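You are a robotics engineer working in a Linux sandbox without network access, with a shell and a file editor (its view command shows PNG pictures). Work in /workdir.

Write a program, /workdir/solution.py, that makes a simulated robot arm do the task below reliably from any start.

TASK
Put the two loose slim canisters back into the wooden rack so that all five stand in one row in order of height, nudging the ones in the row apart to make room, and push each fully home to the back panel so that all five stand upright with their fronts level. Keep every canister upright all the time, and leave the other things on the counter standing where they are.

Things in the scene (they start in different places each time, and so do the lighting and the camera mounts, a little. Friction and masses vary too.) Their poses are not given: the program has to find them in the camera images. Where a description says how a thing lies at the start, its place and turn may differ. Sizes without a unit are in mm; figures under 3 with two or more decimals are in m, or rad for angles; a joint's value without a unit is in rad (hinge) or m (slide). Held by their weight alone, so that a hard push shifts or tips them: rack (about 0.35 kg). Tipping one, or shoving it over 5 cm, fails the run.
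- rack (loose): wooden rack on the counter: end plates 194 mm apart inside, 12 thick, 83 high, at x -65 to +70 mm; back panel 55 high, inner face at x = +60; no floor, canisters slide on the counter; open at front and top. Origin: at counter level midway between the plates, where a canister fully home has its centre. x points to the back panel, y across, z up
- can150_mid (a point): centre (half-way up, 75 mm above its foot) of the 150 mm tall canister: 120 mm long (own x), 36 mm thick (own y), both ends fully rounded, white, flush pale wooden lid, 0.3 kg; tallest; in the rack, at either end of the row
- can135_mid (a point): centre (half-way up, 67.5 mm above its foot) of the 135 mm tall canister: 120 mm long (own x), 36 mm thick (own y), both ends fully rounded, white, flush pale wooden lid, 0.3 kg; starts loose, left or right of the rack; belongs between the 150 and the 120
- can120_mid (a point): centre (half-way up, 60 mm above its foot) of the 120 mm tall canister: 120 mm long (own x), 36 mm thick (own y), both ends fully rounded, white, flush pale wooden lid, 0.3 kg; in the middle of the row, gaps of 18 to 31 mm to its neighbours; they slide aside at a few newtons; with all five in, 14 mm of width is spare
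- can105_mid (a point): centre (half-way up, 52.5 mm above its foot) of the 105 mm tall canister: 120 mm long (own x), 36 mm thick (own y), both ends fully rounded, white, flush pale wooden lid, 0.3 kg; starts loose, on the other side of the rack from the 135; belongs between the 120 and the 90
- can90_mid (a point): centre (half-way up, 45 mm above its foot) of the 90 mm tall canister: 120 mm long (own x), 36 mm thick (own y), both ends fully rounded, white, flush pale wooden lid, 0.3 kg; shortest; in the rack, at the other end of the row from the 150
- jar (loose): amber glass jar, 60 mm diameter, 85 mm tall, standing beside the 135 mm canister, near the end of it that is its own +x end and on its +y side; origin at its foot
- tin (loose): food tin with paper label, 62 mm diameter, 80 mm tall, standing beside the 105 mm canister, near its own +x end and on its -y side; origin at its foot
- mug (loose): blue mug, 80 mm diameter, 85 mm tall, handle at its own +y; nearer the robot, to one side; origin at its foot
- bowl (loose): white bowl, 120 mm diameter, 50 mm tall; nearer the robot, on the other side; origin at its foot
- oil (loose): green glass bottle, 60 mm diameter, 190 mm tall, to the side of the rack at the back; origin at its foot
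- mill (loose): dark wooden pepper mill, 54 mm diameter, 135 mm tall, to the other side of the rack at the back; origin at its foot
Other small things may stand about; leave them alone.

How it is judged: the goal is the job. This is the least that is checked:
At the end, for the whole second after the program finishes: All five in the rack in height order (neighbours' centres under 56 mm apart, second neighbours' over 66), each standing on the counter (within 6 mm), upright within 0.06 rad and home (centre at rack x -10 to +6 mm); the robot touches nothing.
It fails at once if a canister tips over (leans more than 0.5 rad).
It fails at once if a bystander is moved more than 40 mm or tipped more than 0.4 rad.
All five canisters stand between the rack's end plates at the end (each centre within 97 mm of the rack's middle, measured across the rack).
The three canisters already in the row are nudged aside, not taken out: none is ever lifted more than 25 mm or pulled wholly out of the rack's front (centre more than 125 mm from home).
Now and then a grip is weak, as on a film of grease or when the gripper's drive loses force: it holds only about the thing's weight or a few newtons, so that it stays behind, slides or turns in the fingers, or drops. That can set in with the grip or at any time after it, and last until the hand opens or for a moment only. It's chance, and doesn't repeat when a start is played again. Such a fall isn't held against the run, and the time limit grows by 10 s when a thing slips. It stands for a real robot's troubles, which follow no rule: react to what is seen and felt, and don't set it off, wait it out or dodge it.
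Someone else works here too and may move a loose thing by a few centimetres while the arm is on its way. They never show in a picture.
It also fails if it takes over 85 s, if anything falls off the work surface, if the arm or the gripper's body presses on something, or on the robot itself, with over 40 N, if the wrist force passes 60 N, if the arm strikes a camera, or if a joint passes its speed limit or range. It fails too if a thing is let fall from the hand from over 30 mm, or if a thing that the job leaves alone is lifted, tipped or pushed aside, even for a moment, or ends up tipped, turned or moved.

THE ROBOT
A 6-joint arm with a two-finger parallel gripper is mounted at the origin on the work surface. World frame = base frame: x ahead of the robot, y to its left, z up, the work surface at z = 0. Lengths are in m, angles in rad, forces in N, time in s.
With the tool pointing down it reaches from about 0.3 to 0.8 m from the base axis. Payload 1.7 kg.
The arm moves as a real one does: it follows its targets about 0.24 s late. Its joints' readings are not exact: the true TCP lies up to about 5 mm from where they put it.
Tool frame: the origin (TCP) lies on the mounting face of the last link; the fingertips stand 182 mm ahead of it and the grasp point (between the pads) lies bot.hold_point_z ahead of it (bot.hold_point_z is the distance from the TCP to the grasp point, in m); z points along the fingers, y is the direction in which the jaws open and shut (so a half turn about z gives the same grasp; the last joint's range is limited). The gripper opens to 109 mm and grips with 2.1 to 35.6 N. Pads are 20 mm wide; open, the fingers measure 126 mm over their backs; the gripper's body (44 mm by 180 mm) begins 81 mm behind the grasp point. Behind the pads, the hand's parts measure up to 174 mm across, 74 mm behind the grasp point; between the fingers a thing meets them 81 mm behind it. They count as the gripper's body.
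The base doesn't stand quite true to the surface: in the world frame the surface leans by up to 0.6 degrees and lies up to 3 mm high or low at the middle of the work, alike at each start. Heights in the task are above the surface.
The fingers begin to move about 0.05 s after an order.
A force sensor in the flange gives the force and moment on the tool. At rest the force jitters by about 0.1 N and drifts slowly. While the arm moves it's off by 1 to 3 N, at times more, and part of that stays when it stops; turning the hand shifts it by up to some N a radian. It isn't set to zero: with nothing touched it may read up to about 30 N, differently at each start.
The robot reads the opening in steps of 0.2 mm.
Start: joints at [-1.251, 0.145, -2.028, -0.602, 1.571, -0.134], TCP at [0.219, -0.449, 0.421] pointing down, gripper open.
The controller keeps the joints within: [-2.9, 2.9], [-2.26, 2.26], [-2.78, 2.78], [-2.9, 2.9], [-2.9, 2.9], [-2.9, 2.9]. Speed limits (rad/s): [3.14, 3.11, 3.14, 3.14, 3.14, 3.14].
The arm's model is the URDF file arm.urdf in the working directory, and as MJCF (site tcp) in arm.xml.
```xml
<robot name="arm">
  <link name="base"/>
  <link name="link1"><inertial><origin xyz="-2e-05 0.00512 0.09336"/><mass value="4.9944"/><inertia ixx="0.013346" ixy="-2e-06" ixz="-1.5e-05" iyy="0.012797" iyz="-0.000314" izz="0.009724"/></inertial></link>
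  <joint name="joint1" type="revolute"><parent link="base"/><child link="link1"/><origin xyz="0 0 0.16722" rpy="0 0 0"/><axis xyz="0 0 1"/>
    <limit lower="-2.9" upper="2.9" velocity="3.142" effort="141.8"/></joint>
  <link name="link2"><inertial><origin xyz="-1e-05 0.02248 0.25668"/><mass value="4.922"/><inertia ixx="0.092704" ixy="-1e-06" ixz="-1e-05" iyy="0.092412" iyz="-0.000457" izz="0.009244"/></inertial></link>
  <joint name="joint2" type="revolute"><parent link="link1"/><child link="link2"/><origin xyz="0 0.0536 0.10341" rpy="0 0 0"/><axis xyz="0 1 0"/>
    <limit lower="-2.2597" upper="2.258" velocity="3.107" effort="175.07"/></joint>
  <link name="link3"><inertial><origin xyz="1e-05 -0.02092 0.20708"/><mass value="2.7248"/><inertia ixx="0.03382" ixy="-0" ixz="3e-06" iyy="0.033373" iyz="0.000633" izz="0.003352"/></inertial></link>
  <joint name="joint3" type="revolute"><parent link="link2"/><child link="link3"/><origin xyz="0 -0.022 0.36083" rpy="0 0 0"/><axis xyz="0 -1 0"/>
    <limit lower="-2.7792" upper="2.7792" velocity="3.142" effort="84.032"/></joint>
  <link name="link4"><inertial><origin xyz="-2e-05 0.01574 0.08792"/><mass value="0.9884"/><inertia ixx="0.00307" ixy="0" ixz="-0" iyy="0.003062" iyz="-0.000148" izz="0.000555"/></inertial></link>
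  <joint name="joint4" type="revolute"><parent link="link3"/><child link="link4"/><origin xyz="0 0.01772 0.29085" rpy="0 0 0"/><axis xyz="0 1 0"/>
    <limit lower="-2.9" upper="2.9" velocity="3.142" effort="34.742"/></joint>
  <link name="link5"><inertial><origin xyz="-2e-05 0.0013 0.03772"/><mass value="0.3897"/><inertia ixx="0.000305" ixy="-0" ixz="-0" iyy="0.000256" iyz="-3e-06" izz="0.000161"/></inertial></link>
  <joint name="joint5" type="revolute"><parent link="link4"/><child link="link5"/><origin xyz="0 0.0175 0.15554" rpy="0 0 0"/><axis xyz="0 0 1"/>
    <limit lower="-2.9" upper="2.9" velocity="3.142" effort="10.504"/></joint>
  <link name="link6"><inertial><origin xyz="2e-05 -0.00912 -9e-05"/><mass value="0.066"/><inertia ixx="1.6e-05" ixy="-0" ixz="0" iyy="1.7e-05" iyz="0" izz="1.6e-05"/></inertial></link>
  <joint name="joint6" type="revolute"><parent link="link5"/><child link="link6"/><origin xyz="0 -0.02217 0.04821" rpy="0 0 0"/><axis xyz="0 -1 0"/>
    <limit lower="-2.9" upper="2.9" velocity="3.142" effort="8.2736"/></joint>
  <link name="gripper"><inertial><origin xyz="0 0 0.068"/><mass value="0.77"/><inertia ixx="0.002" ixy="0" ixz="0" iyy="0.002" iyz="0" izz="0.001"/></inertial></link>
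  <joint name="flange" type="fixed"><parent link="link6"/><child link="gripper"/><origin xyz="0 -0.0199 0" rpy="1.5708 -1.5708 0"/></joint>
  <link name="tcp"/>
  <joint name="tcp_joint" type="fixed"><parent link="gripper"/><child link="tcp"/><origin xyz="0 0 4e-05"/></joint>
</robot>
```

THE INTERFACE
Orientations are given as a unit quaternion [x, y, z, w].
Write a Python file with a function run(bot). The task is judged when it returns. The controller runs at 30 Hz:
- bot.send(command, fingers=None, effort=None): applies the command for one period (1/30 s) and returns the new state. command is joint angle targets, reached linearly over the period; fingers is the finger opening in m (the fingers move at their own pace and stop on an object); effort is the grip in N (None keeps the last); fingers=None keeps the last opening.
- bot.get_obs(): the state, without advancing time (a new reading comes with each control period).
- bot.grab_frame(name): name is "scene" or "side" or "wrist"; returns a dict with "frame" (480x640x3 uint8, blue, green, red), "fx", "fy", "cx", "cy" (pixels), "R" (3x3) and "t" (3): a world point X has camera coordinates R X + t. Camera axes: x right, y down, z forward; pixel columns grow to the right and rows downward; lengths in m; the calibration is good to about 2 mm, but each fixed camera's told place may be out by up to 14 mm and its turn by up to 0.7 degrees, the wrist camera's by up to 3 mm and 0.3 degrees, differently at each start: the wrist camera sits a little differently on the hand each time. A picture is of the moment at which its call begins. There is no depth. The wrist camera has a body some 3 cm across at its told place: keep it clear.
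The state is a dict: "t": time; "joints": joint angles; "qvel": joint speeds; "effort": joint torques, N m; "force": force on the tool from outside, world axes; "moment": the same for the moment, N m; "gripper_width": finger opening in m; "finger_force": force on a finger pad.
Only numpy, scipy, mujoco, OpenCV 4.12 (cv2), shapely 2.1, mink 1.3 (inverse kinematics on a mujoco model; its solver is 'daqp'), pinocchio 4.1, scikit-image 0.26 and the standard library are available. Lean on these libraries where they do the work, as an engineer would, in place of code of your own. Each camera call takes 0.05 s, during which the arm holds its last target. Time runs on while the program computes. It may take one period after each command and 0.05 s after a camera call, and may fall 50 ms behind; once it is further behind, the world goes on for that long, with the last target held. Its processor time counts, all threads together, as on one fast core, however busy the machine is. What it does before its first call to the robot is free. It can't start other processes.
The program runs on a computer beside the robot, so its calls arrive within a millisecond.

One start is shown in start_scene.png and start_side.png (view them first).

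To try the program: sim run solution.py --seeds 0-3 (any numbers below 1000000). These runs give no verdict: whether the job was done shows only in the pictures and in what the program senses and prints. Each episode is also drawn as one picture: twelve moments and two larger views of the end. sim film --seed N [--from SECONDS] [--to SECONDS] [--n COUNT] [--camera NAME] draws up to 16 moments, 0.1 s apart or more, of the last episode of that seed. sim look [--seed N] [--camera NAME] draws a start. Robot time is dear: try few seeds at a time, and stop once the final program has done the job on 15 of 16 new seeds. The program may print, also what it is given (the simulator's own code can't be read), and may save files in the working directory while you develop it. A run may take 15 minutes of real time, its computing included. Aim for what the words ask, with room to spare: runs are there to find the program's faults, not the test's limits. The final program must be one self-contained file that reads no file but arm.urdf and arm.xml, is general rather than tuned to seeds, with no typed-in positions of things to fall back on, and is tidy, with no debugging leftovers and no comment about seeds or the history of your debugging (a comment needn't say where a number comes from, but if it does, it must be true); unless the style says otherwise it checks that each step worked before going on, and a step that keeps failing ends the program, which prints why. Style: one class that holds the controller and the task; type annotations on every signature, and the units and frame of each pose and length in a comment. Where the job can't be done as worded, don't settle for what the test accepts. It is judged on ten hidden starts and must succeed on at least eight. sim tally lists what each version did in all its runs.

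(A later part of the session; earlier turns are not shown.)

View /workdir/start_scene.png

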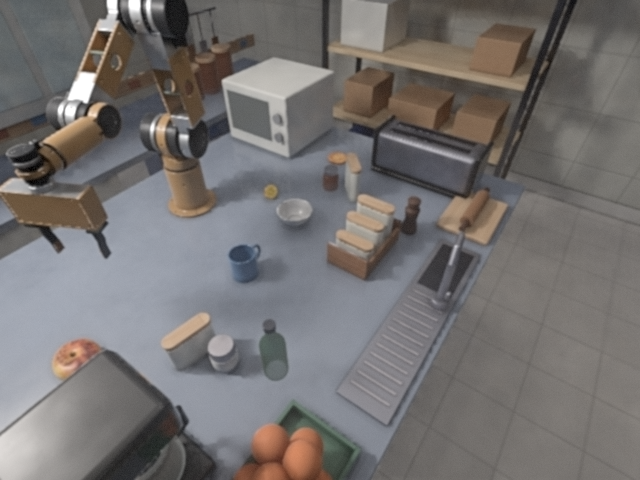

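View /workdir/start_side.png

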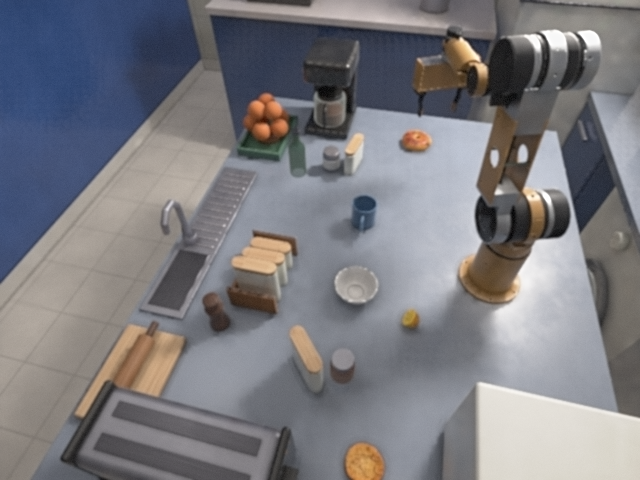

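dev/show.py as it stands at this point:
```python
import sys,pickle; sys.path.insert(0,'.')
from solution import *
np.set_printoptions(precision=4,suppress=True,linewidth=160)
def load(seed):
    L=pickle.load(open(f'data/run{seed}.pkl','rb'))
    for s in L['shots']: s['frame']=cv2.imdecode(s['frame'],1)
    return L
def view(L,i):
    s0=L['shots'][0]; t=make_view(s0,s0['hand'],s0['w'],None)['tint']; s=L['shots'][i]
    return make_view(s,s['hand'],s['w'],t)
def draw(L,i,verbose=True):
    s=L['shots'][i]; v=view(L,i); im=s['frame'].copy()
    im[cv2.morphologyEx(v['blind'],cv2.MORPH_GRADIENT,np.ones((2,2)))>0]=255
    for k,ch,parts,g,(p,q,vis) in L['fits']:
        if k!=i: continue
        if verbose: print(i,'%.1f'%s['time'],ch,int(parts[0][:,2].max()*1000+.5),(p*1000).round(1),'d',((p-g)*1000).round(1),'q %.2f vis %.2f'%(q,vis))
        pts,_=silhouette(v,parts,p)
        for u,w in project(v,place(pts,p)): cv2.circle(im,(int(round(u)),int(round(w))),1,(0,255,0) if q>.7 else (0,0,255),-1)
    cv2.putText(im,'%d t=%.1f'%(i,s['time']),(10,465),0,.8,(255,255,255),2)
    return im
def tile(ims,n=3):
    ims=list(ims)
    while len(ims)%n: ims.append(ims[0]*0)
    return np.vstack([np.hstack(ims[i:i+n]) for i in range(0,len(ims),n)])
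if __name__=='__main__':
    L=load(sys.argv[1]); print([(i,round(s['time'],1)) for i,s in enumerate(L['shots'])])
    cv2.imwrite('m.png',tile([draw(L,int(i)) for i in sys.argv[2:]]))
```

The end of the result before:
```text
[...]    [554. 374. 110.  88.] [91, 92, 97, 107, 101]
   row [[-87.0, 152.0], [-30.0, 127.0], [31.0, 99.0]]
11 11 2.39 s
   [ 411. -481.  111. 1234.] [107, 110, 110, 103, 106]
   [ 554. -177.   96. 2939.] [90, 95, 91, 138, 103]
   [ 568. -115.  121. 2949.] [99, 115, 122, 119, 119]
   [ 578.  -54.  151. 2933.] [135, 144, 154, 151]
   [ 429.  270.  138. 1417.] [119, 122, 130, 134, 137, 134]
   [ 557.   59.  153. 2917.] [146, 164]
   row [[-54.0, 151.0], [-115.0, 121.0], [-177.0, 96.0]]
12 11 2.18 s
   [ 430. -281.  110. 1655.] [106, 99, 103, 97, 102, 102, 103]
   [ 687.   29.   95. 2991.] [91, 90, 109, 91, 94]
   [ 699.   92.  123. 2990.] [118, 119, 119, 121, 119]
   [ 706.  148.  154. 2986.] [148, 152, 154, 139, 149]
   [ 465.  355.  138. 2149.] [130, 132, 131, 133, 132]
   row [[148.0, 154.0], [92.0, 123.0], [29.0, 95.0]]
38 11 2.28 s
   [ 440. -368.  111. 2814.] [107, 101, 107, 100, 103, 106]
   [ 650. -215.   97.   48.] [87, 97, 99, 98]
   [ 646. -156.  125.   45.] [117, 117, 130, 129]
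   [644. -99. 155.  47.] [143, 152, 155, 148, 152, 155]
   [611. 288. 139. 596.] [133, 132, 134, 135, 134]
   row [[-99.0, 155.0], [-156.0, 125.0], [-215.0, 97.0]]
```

```bash
cd /workdir && python - <<'EOF'
import sys; sys.path.insert(0,'dev')
from show import *
class B:
    def get_obs(s): return {'joints':np.zeros(6)}
for seed in (100,38):
    L=load(seed); P=L['plans'][0]; r=CanisterRacker(B()); r.cans=dict(P['cans']); r.rack=P['rack']; r.ground=P['ground']; r.loose={105,135}
    r.cans[105],r.cans[135]=r.cans[135]+(.008,.005,0,0),r.cans[105]+(.008,.005,0,0)
    print(P['h'],r.identify(view(L,P['shot']-1),240-P['h']),r.cans[P['h']]-P['cans'][P['h']])
EOF
awk 'length>120{print FILENAME": "FNR}' solution.py; md5sum solution.py; sim run solution.py --seeds 200-207 | grep -v "done: \(find\|push\|make\|fetch\)\|printed"
```

```text
135 135 [-0.      0.      0.     -0.0001]
105 105 [ 0.  0. -0. -0.]
d3600dbd6472d77777adfb84e704dc51  solution.py
seed 200: ran (57.04 s, 0.56 s of it while the program computed)
  peaks (forces smoothed over 0.04 s; joint_speed as a share of its limit): {'wrist_N': 5.41, 'joint_speed': 0.46}
    55.7 s: done: level the fronts
    The row stands at rack x, y (mm): 150: (0.5, -76.7), 135: (0.4, -37.6), 120: (0.7, -0.2), 105: (0.6, 40.0), 90: (-2.0, 77.8)
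seed 201: ran (63.99 s, 0.94 s of it while the program computed)
  peaks (forces smoothed over 0.04 s; joint_speed as a share of its limit): {'wrist_N': 4.51, 'joint_speed': 0.46}
    28.8 s: the canister is not where it should be
    30.9 s: the 135 mm canister had to be put down
    51.0 s: the canister is not where it should be
    52.9 s: the 105 mm canister had to be put down
    62.6 s: done: level the fronts
    The row stands at rack x, y (mm): 150: (0.6, 78.2), 135: (0.5, 38.0), 120: (0.4, 1.4), 105: (0.1, -40.6), 90: (-0.6, -78.4)
seed 202: ran (60.4 s, 0.62 s of it while the program computed)
  peaks (forces smoothed over 0.04 s; joint_speed as a share of its limit): {'wrist_N': 7.87, 'joint_speed': 0.43}
    59.0 s: done: level the fronts
    The row stands at rack x, y (mm): 150: (-0.9, -78.8), 135: (0.3, -39.8), 120: (0.4, -0.7), 105: (-0.1, 38.1), 90: (-1.7, 78.4)
seed 203: ran (71.64 s, 0.49 s of it while the program computed)
  peaks (forces smoothed over 0.04 s; joint_speed as a share of its limit): {'wrist_N': 7.68, 'joint_speed': 0.43}
    43.1 s: the canister has stayed behind
    45.0 s: the 105 mm canister had to be put down
    48.1 s: the canister has stayed behind
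    50.1 s: the 105 mm canister had to be put down
    58.7 s: the canister is not where it should be
    60.6 s: the 105 mm canister had to be put down
    70.3 s: done: level the fronts
    The row stands at rack x, y (mm): 150: (-2.1, 80.7), 135: (-0.9, 40.0), 120: (-2.9, 2.0), 105: (-0.3, -39.1), 90: (-0.8, -77.6)
seed 204: ran (59.43 s, 0.47 s of it while the program computed)
  peaks (forces smoothed over 0.04 s; joint_speed as a share of its limit): {'wrist_N': 5.72, 'joint_speed': 0.43}
    58.1 s: done: level the fronts
    The row stands at rack x, y (mm): 150: (-1.2, 77.8), 135: (-0.0, 39.6), 120: (0.5, 0.6), 105: (0.2, -39.3), 90: (-0.3, -78.4)
seed 205: ran (64.03 s, 0.64 s of it while the program computed)
  peaks (forces smoothed over 0.04 s; joint_speed as a share of its limit): {'wrist_N': 8.92, 'joint_speed': 0.43}
    43.2 s: the canister has stayed behind
    45.2 s: the 105 mm canister had to be put down
    62.7 s: done: level the fronts
    The row stands at rack x, y (mm): 150: (-0.1, 77.4), 135: (0.5, 38.9), 120: (0.1, 0.5), 105: (0.4, -39.8), 90: (-1.7, -77.6)
seed 206: ran (56.68 s, 0.78 s of it while the program computed)
  peaks (forces smoothed over 0.04 s; joint_speed as a share of its limit): {'wrist_N': 4.72, 'joint_speed': 0.43}
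    55.3 s: done: level the fronts
    The row stands at rack x, y (mm): 150: (-0.0, 78.2), 135: (0.1, 40.8), 120: (0.0, 1.4), 105: (0.6, -38.2), 90: (0.3, -77.4)
seed 207: ran (62.76 s, 0.69 s of it while the program computed)
  peaks (forces smoothed over 0.04 s; joint_speed as a share of its limit): {'wrist_N': 5.37, 'joint_speed': 0.43}
    61.4 s: done: level the fronts
    The row stands at rack x, y (mm): 150: (0.1, 78.7), 135: (0.2, 39.0), 120: (-0.3, 0.2), 105: (-0.4, -39.3), 90: (-0.1, -78.0)
seed 200 drawn, picture: /workdir/pics/film_91_200.png
seed 201 drawn, picture: /workdir/pics/film_91_201.png
seed 202 drawn, picture: /workdir/pics/film_91_202.png
seed 203 drawn, picture: /workdir/pics/film_91_203.png
seed 204 drawn, picture: /workdir/pics/film_91_204.png
seed 205 drawn, picture: /workdir/pics/film_91_205.png
seed 206 drawn, picture: /workdir/pics/film_91_206.png
seed 207 drawn, picture: /workdir/pics/film_91_207.png
8 run
```

```bash
cd /workdir && sim run solution.py --seeds 208-215 | grep -v "done: \(find\|push\|make\|fetch\)\|printed"; sim tally | tail -4
```

```text
seed 208: ran (62.0 s, 0.45 s of it while the program computed)
  peaks (forces smoothed over 0.04 s; joint_speed as a share of its limit): {'wrist_N': 5.86, 'joint_speed': 0.43}
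    60.6 s: done: level the fronts
    The row stands at rack x, y (mm): 150: (-1.3, -78.1), 135: (-0.6, -40.3), 120: (-1.0, -0.4), 105: (-0.2, 38.7), 90: (-2.5, 77.7)
seed 209: ran (64.06 s, 0.62 s of it while the program computed)
  peaks (forces smoothed over 0.04 s; joint_speed as a share of its limit): {'wrist_N': 5.68, 'joint_speed': 0.43}
    62.7 s: done: level the fronts
    The row stands at rack x, y (mm): 150: (-0.1, -76.9), 135: (-0.0, -37.1), 120: (-1.0, 1.8), 105: (0.4, 39.6), 90: (0.5, 77.9)
seed 210: ran (67.88 s, 0.69 s of it while the program computed)
  peaks (forces smoothed over 0.04 s; joint_speed as a share of its limit): {'wrist_N': 10.11, 'joint_speed': 0.44}
    66.5 s: done: level the fronts
    The row stands at rack x, y (mm): 150: (-1.6, -77.5), 135: (-0.2, -38.1), 120: (-0.3, -0.6), 105: (-0.8, 38.3), 90: (-0.1, 78.0)
seed 211: ran (67.73 s, 0.44 s of it while the program computed)
  peaks (forces smoothed over 0.04 s; joint_speed as a share of its limit): {'wrist_N': 10.98, 'joint_speed': 0.43}
    25.5 s: the canister is not where it should be
    27.3 s: the 105 mm canister had to be put down
    66.4 s: done: level the fronts
    The row stands at rack x, y (mm): 150: (-1.3, 81.0), 135: (0.4, 40.0), 120: (-3.3, 1.6), 105: (-1.4, -39.7), 90: (-0.9, -78.1)
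seed 212: ran (56.87 s, 0.57 s of it while the program computed)
  peaks (forces smoothed over 0.04 s; joint_speed as a share of its limit): {'wrist_N': 6.3, 'joint_speed': 0.46}
    55.5 s: done: level the fronts
    The row stands at rack x, y (mm): 150: (-1.4, -77.7), 135: (-0.5, -38.4), 120: (-0.1, 0.5), 105: (-0.3, 38.7), 90: (-2.2, 78.5)
seed 213: ran (59.74 s, 0.76 s of it while the program computed)
  peaks (forces smoothed over 0.04 s; joint_speed as a share of its limit): {'wrist_N': 6.92, 'joint_speed': 0.43}
    58.4 s: done: level the fronts
    The row stands at rack x, y (mm): 150: (-1.9, 78.3), 135: (0.1, 38.9), 120: (-1.9, 1.4), 105: (-0.9, -39.2), 90: (-0.4, -77.7)
seed 214: ran (58.88 s, 0.55 s of it while the program computed)
  peaks (forces smoothed over 0.04 s; joint_speed as a share of its limit): {'wrist_N': 8.68, 'joint_speed': 0.43}
    57.5 s: done: level the fronts
    The row stands at rack x, y (mm): 150: (0.7, 78.0), 135: (0.5, 37.6), 120: (-0.7, -0.0), 105: (0.1, -39.9), 90: (-0.9, -78.1)
seed 215: ran (63.74 s, 0.62 s of it while the program computed)
  peaks (forces smoothed over 0.04 s; joint_speed as a share of its limit): {'wrist_N': 9.75, 'joint_speed': 0.43}
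    62.4 s: done: level the fronts
    The row stands at rack x, y (mm): 150: (-0.3, -76.7), 135: (-0.6, -38.3), 120: (-1.4, 1.0), 105: (-0.5, 39.0), 90: (0.0, 78.3)
seed 208 drawn, picture: /workdir/pics/film_99_208.png
seed 209 drawn, picture: /workdir/pics/film_99_209.png
seed 210 drawn, picture: /workdir/pics/film_99_210.png
seed 211 drawn, picture: /workdir/pics/film_99_211.png
seed 212 drawn, picture: /workdir/pics/film_99_212.png
seed 213 drawn, picture: /workdir/pics/film_99_213.png
seed 214 drawn, picture: /workdir/pics/film_99_214.png
seed 215 drawn, picture: /workdir/pics/film_99_215.png
8 run
version 19, solution.py: 8 runs, on seeds 100-107; peak wrist force 11 N, highest fall 0 mm, largest shift of a thing to be left alone 0 mm
version 20, dev/logged.py: 1 runs, on seeds 100; peak wrist force 4 N, highest fall 0 mm, largest shift of a thing to be left alone 0 mm
version 21, dev/logged.py: 4 runs, on seeds 11-12,38,100; peak wrist force 9 N, highest fall 0 mm, largest shift of a thing to be left alone 0 mm
version 22, solution.py as it stands: 16 runs, on seeds 200-215; peak wrist force 11 N, highest fall 1 mm, largest shift of a thing to be left alone 0 mm
```

```bash
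cd /workdir && python - <<'EOF'
import cv2,glob,numpy as np
for name,sl in (('m.png',np.s_[675:1050,0:600]),('m1.png',np.s_[760:1125,650:1150])):
    ims=[]
    for s in range(200,216):
        im=cv2.imread(glob.glob(f'pics/film_*_{s}.png')[0])[sl].copy(); cv2.putText(im,str(s),(10,50),0,1,(0,255,0),2); ims.append(im)
    cv2.imwrite(name,np.vstack([np.hstack(ims[i:i+4]) for i in range(0,16,4)]))
EOF
md5sum solution.py; grep -n -i "seed\|debug\|todo" solution.py
```

View /workdir/m.png

View /workdir/m1.png

```text
d3600dbd6472d77777adfb84e704dc51  solution.py
```

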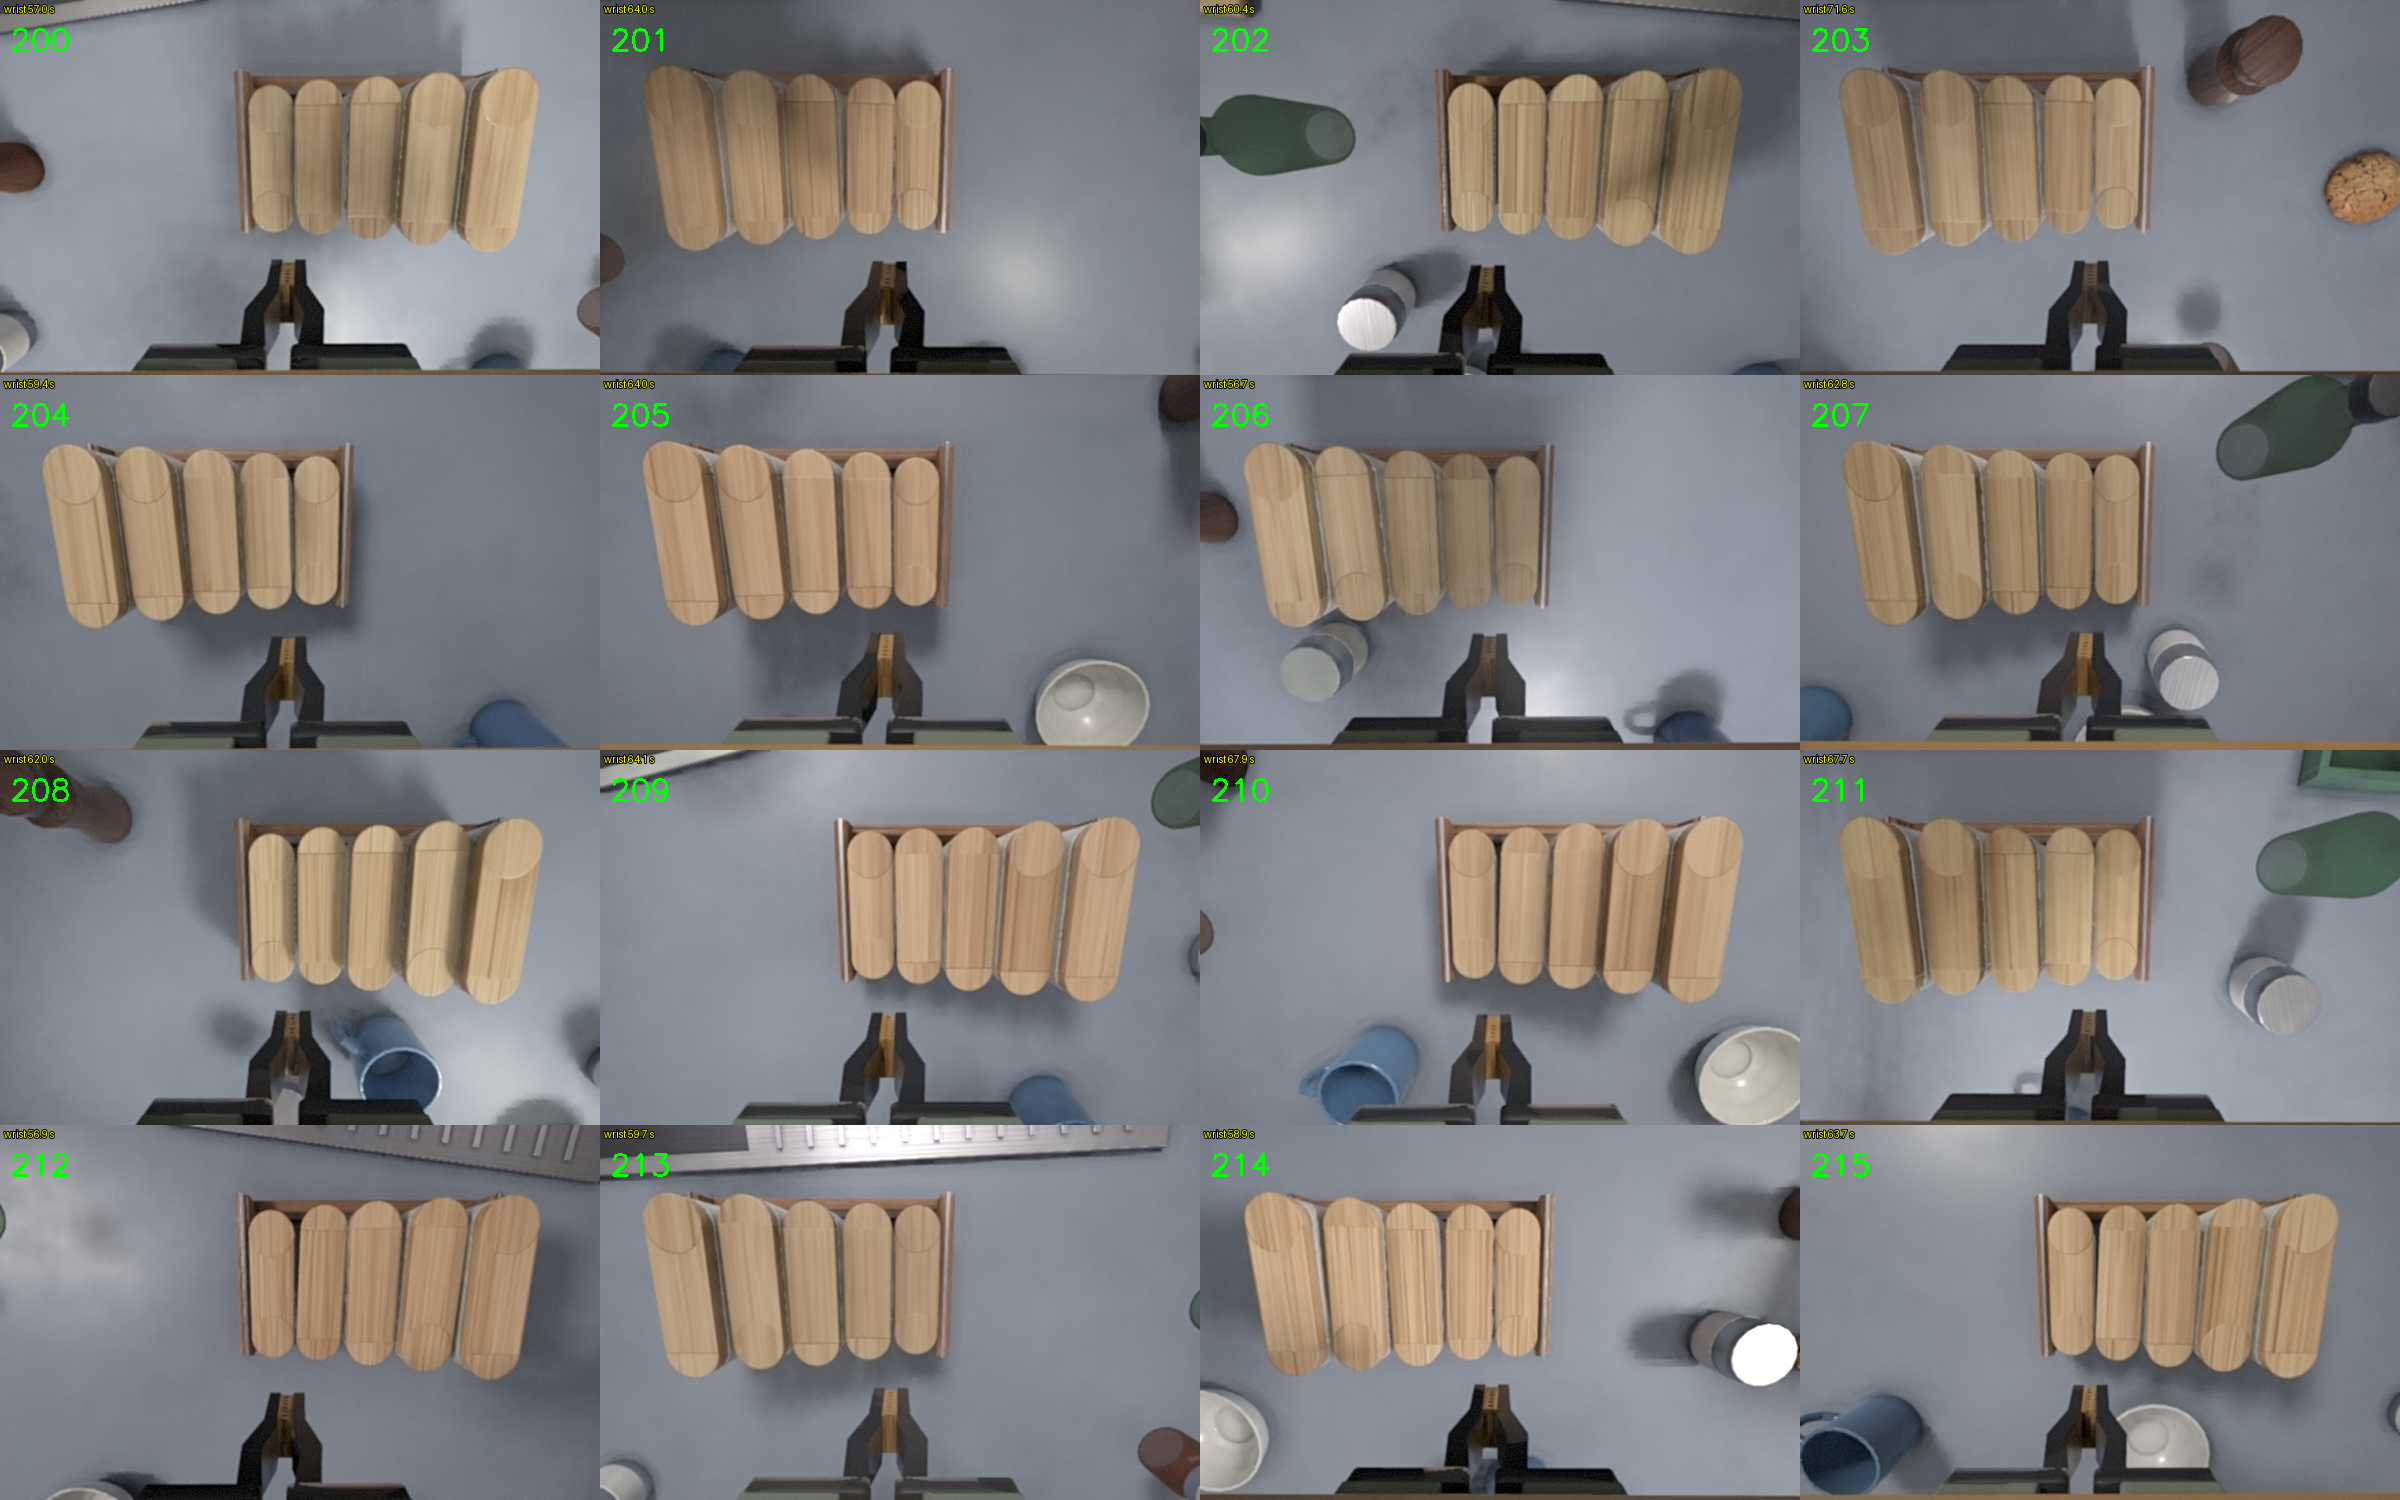

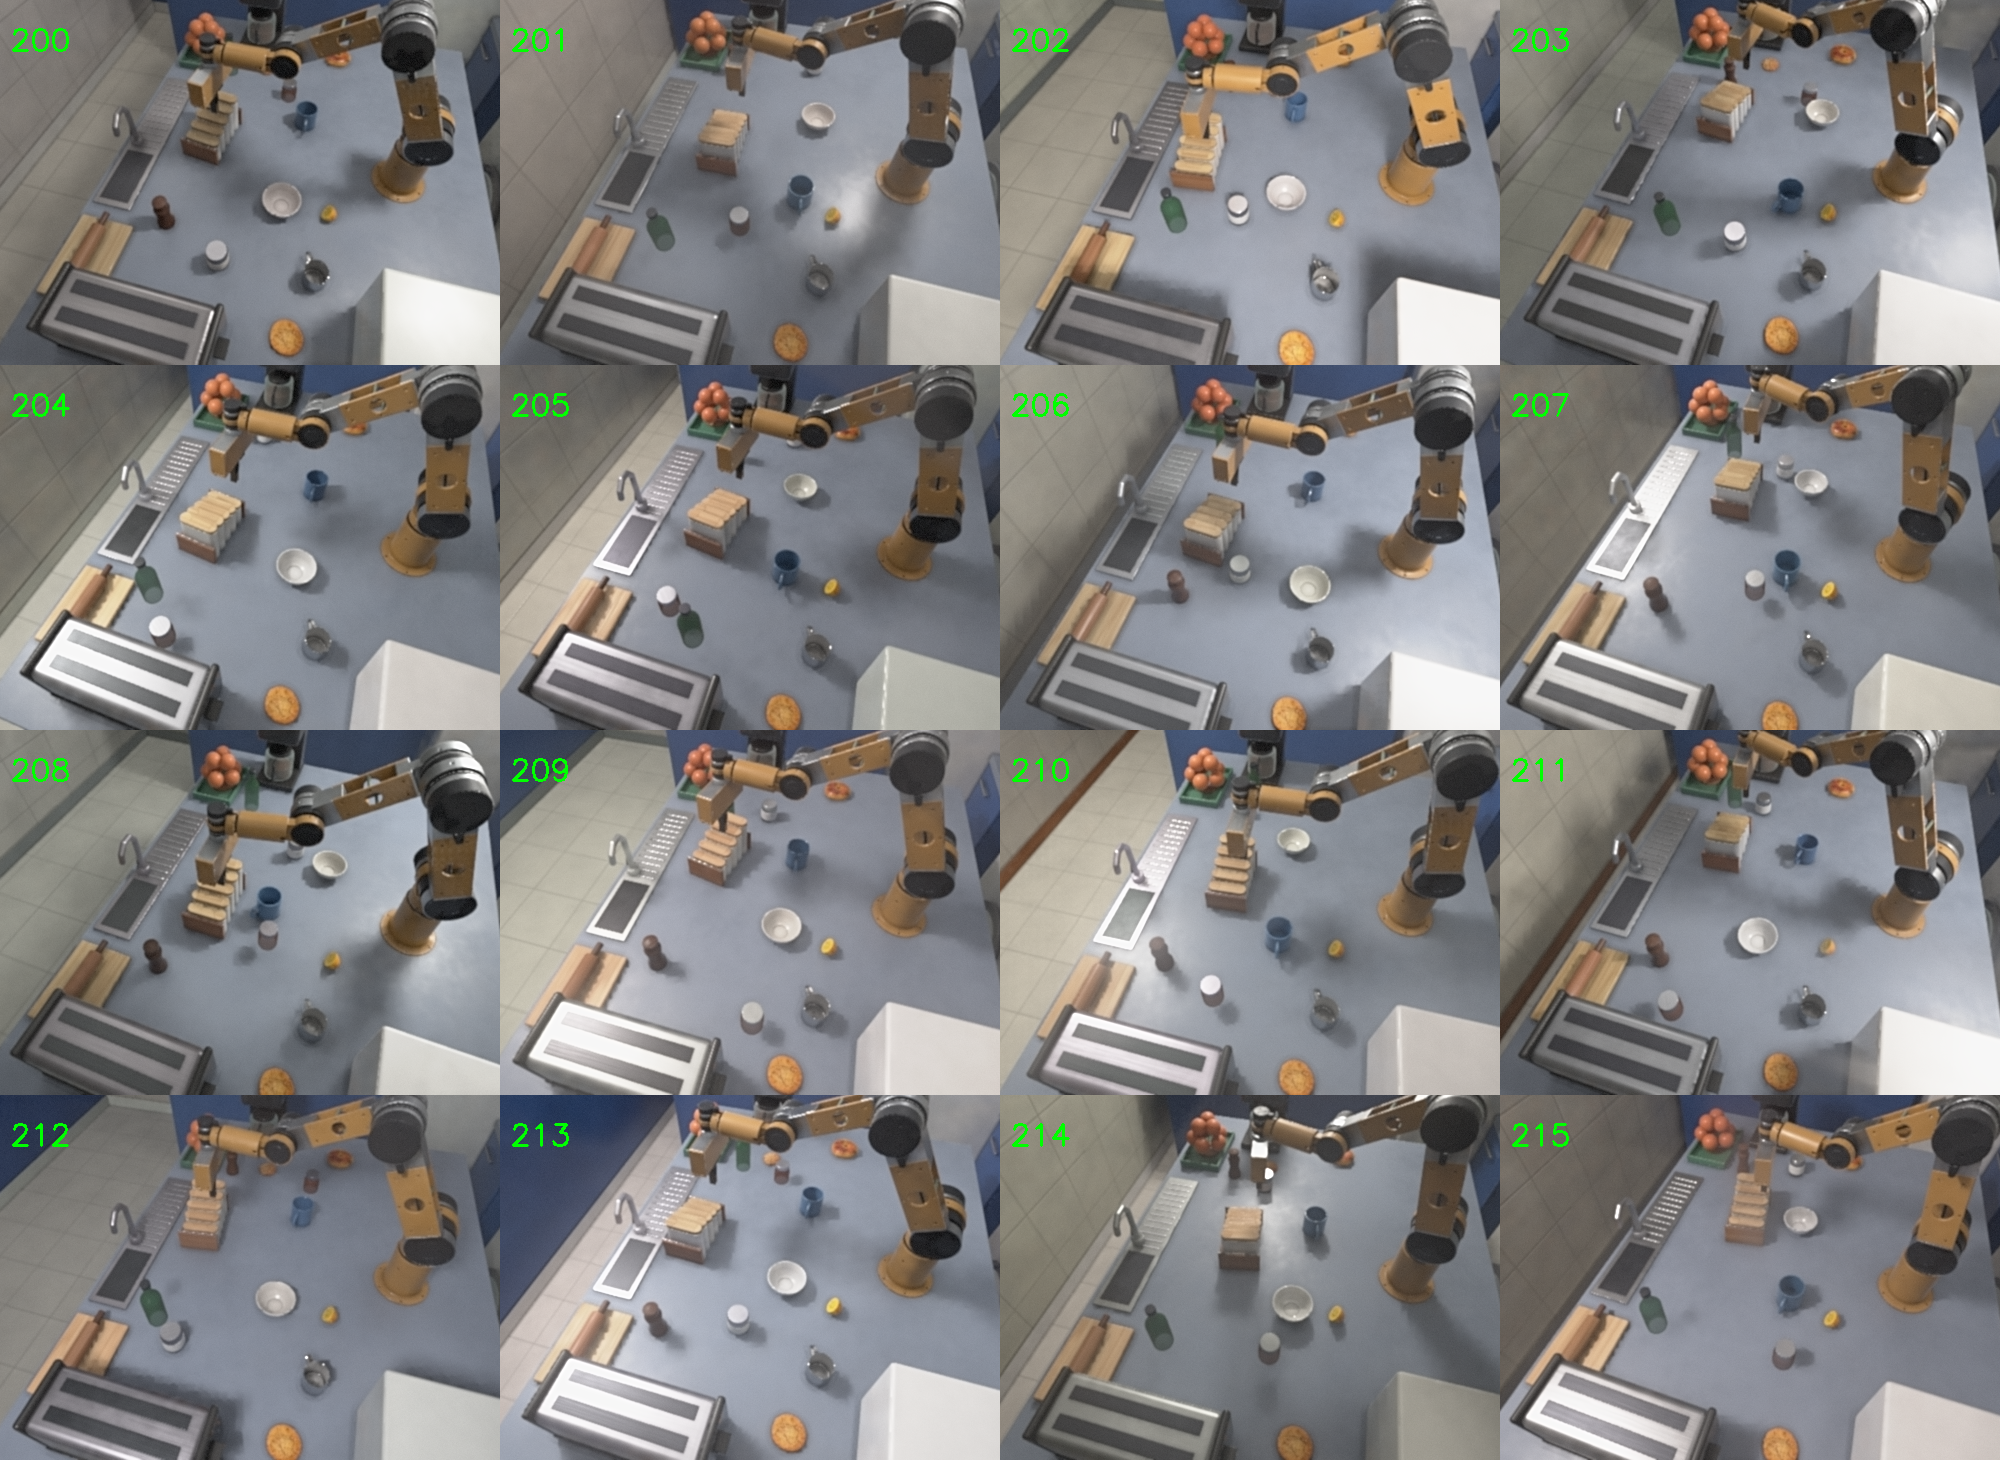

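```bash
cd /workdir && for s in $(seq 200 215); do sim film --seed $s --from 0 --n 2 --camera side; done > /tmp/films.txt; python - <<'EOF'
import cv2,numpy as np
ims=[]
for l in open('/tmp/films.txt'):
    im=cv2.imread(l.split()[-1]); a,b=im[:,:600],im[:,600:]
    o=np.dstack([cv2.cvtColor(a,6),cv2.cvtColor(b,6),cv2.cvtColor(b,6)])[110:410,130:480].copy()
    o=cv2.resize(o,None,fx=1.5,fy=1.5); o[:16,:90]=b[:16,:90]
    cv2.putText(o,l.split('_')[-1][:-5],(5,45),0,.8,(0,255,0),2); ims.append(o)
cv2.imwrite('m.png',np.vstack([np.hstack(ims[i:i+4]) for i in range(0,16,4)]))
EOF
```

View /workdir/m.png

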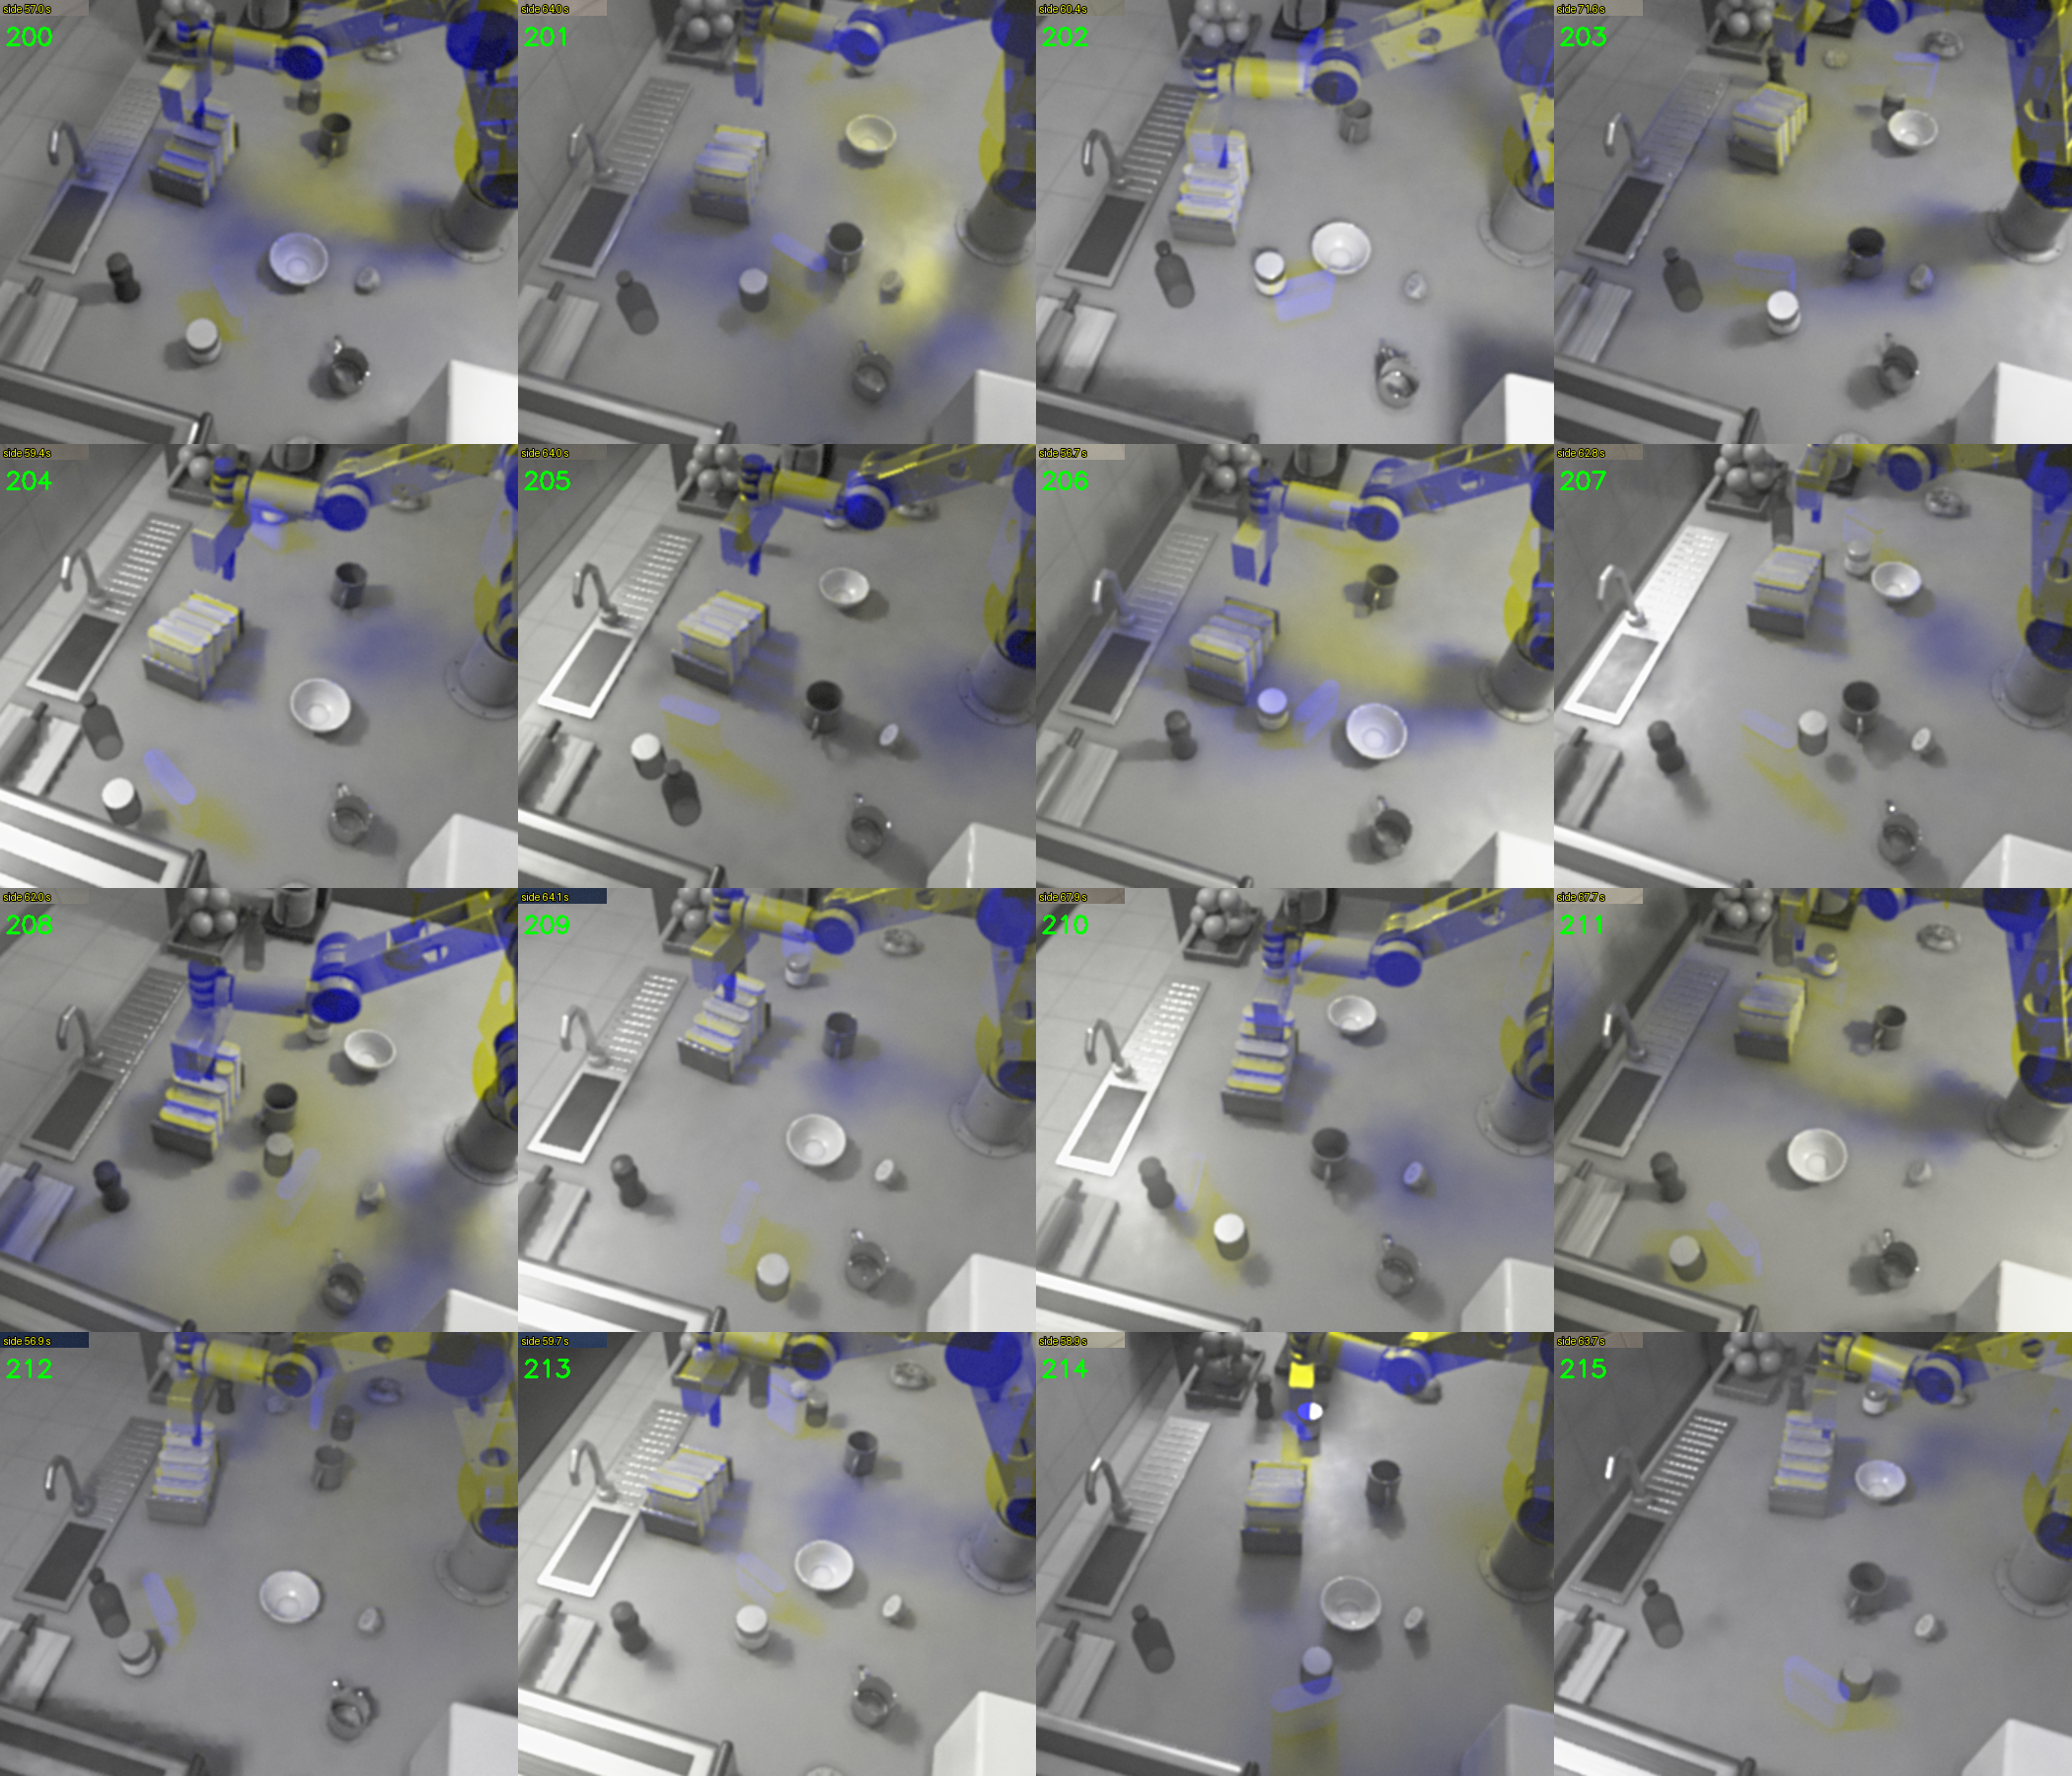

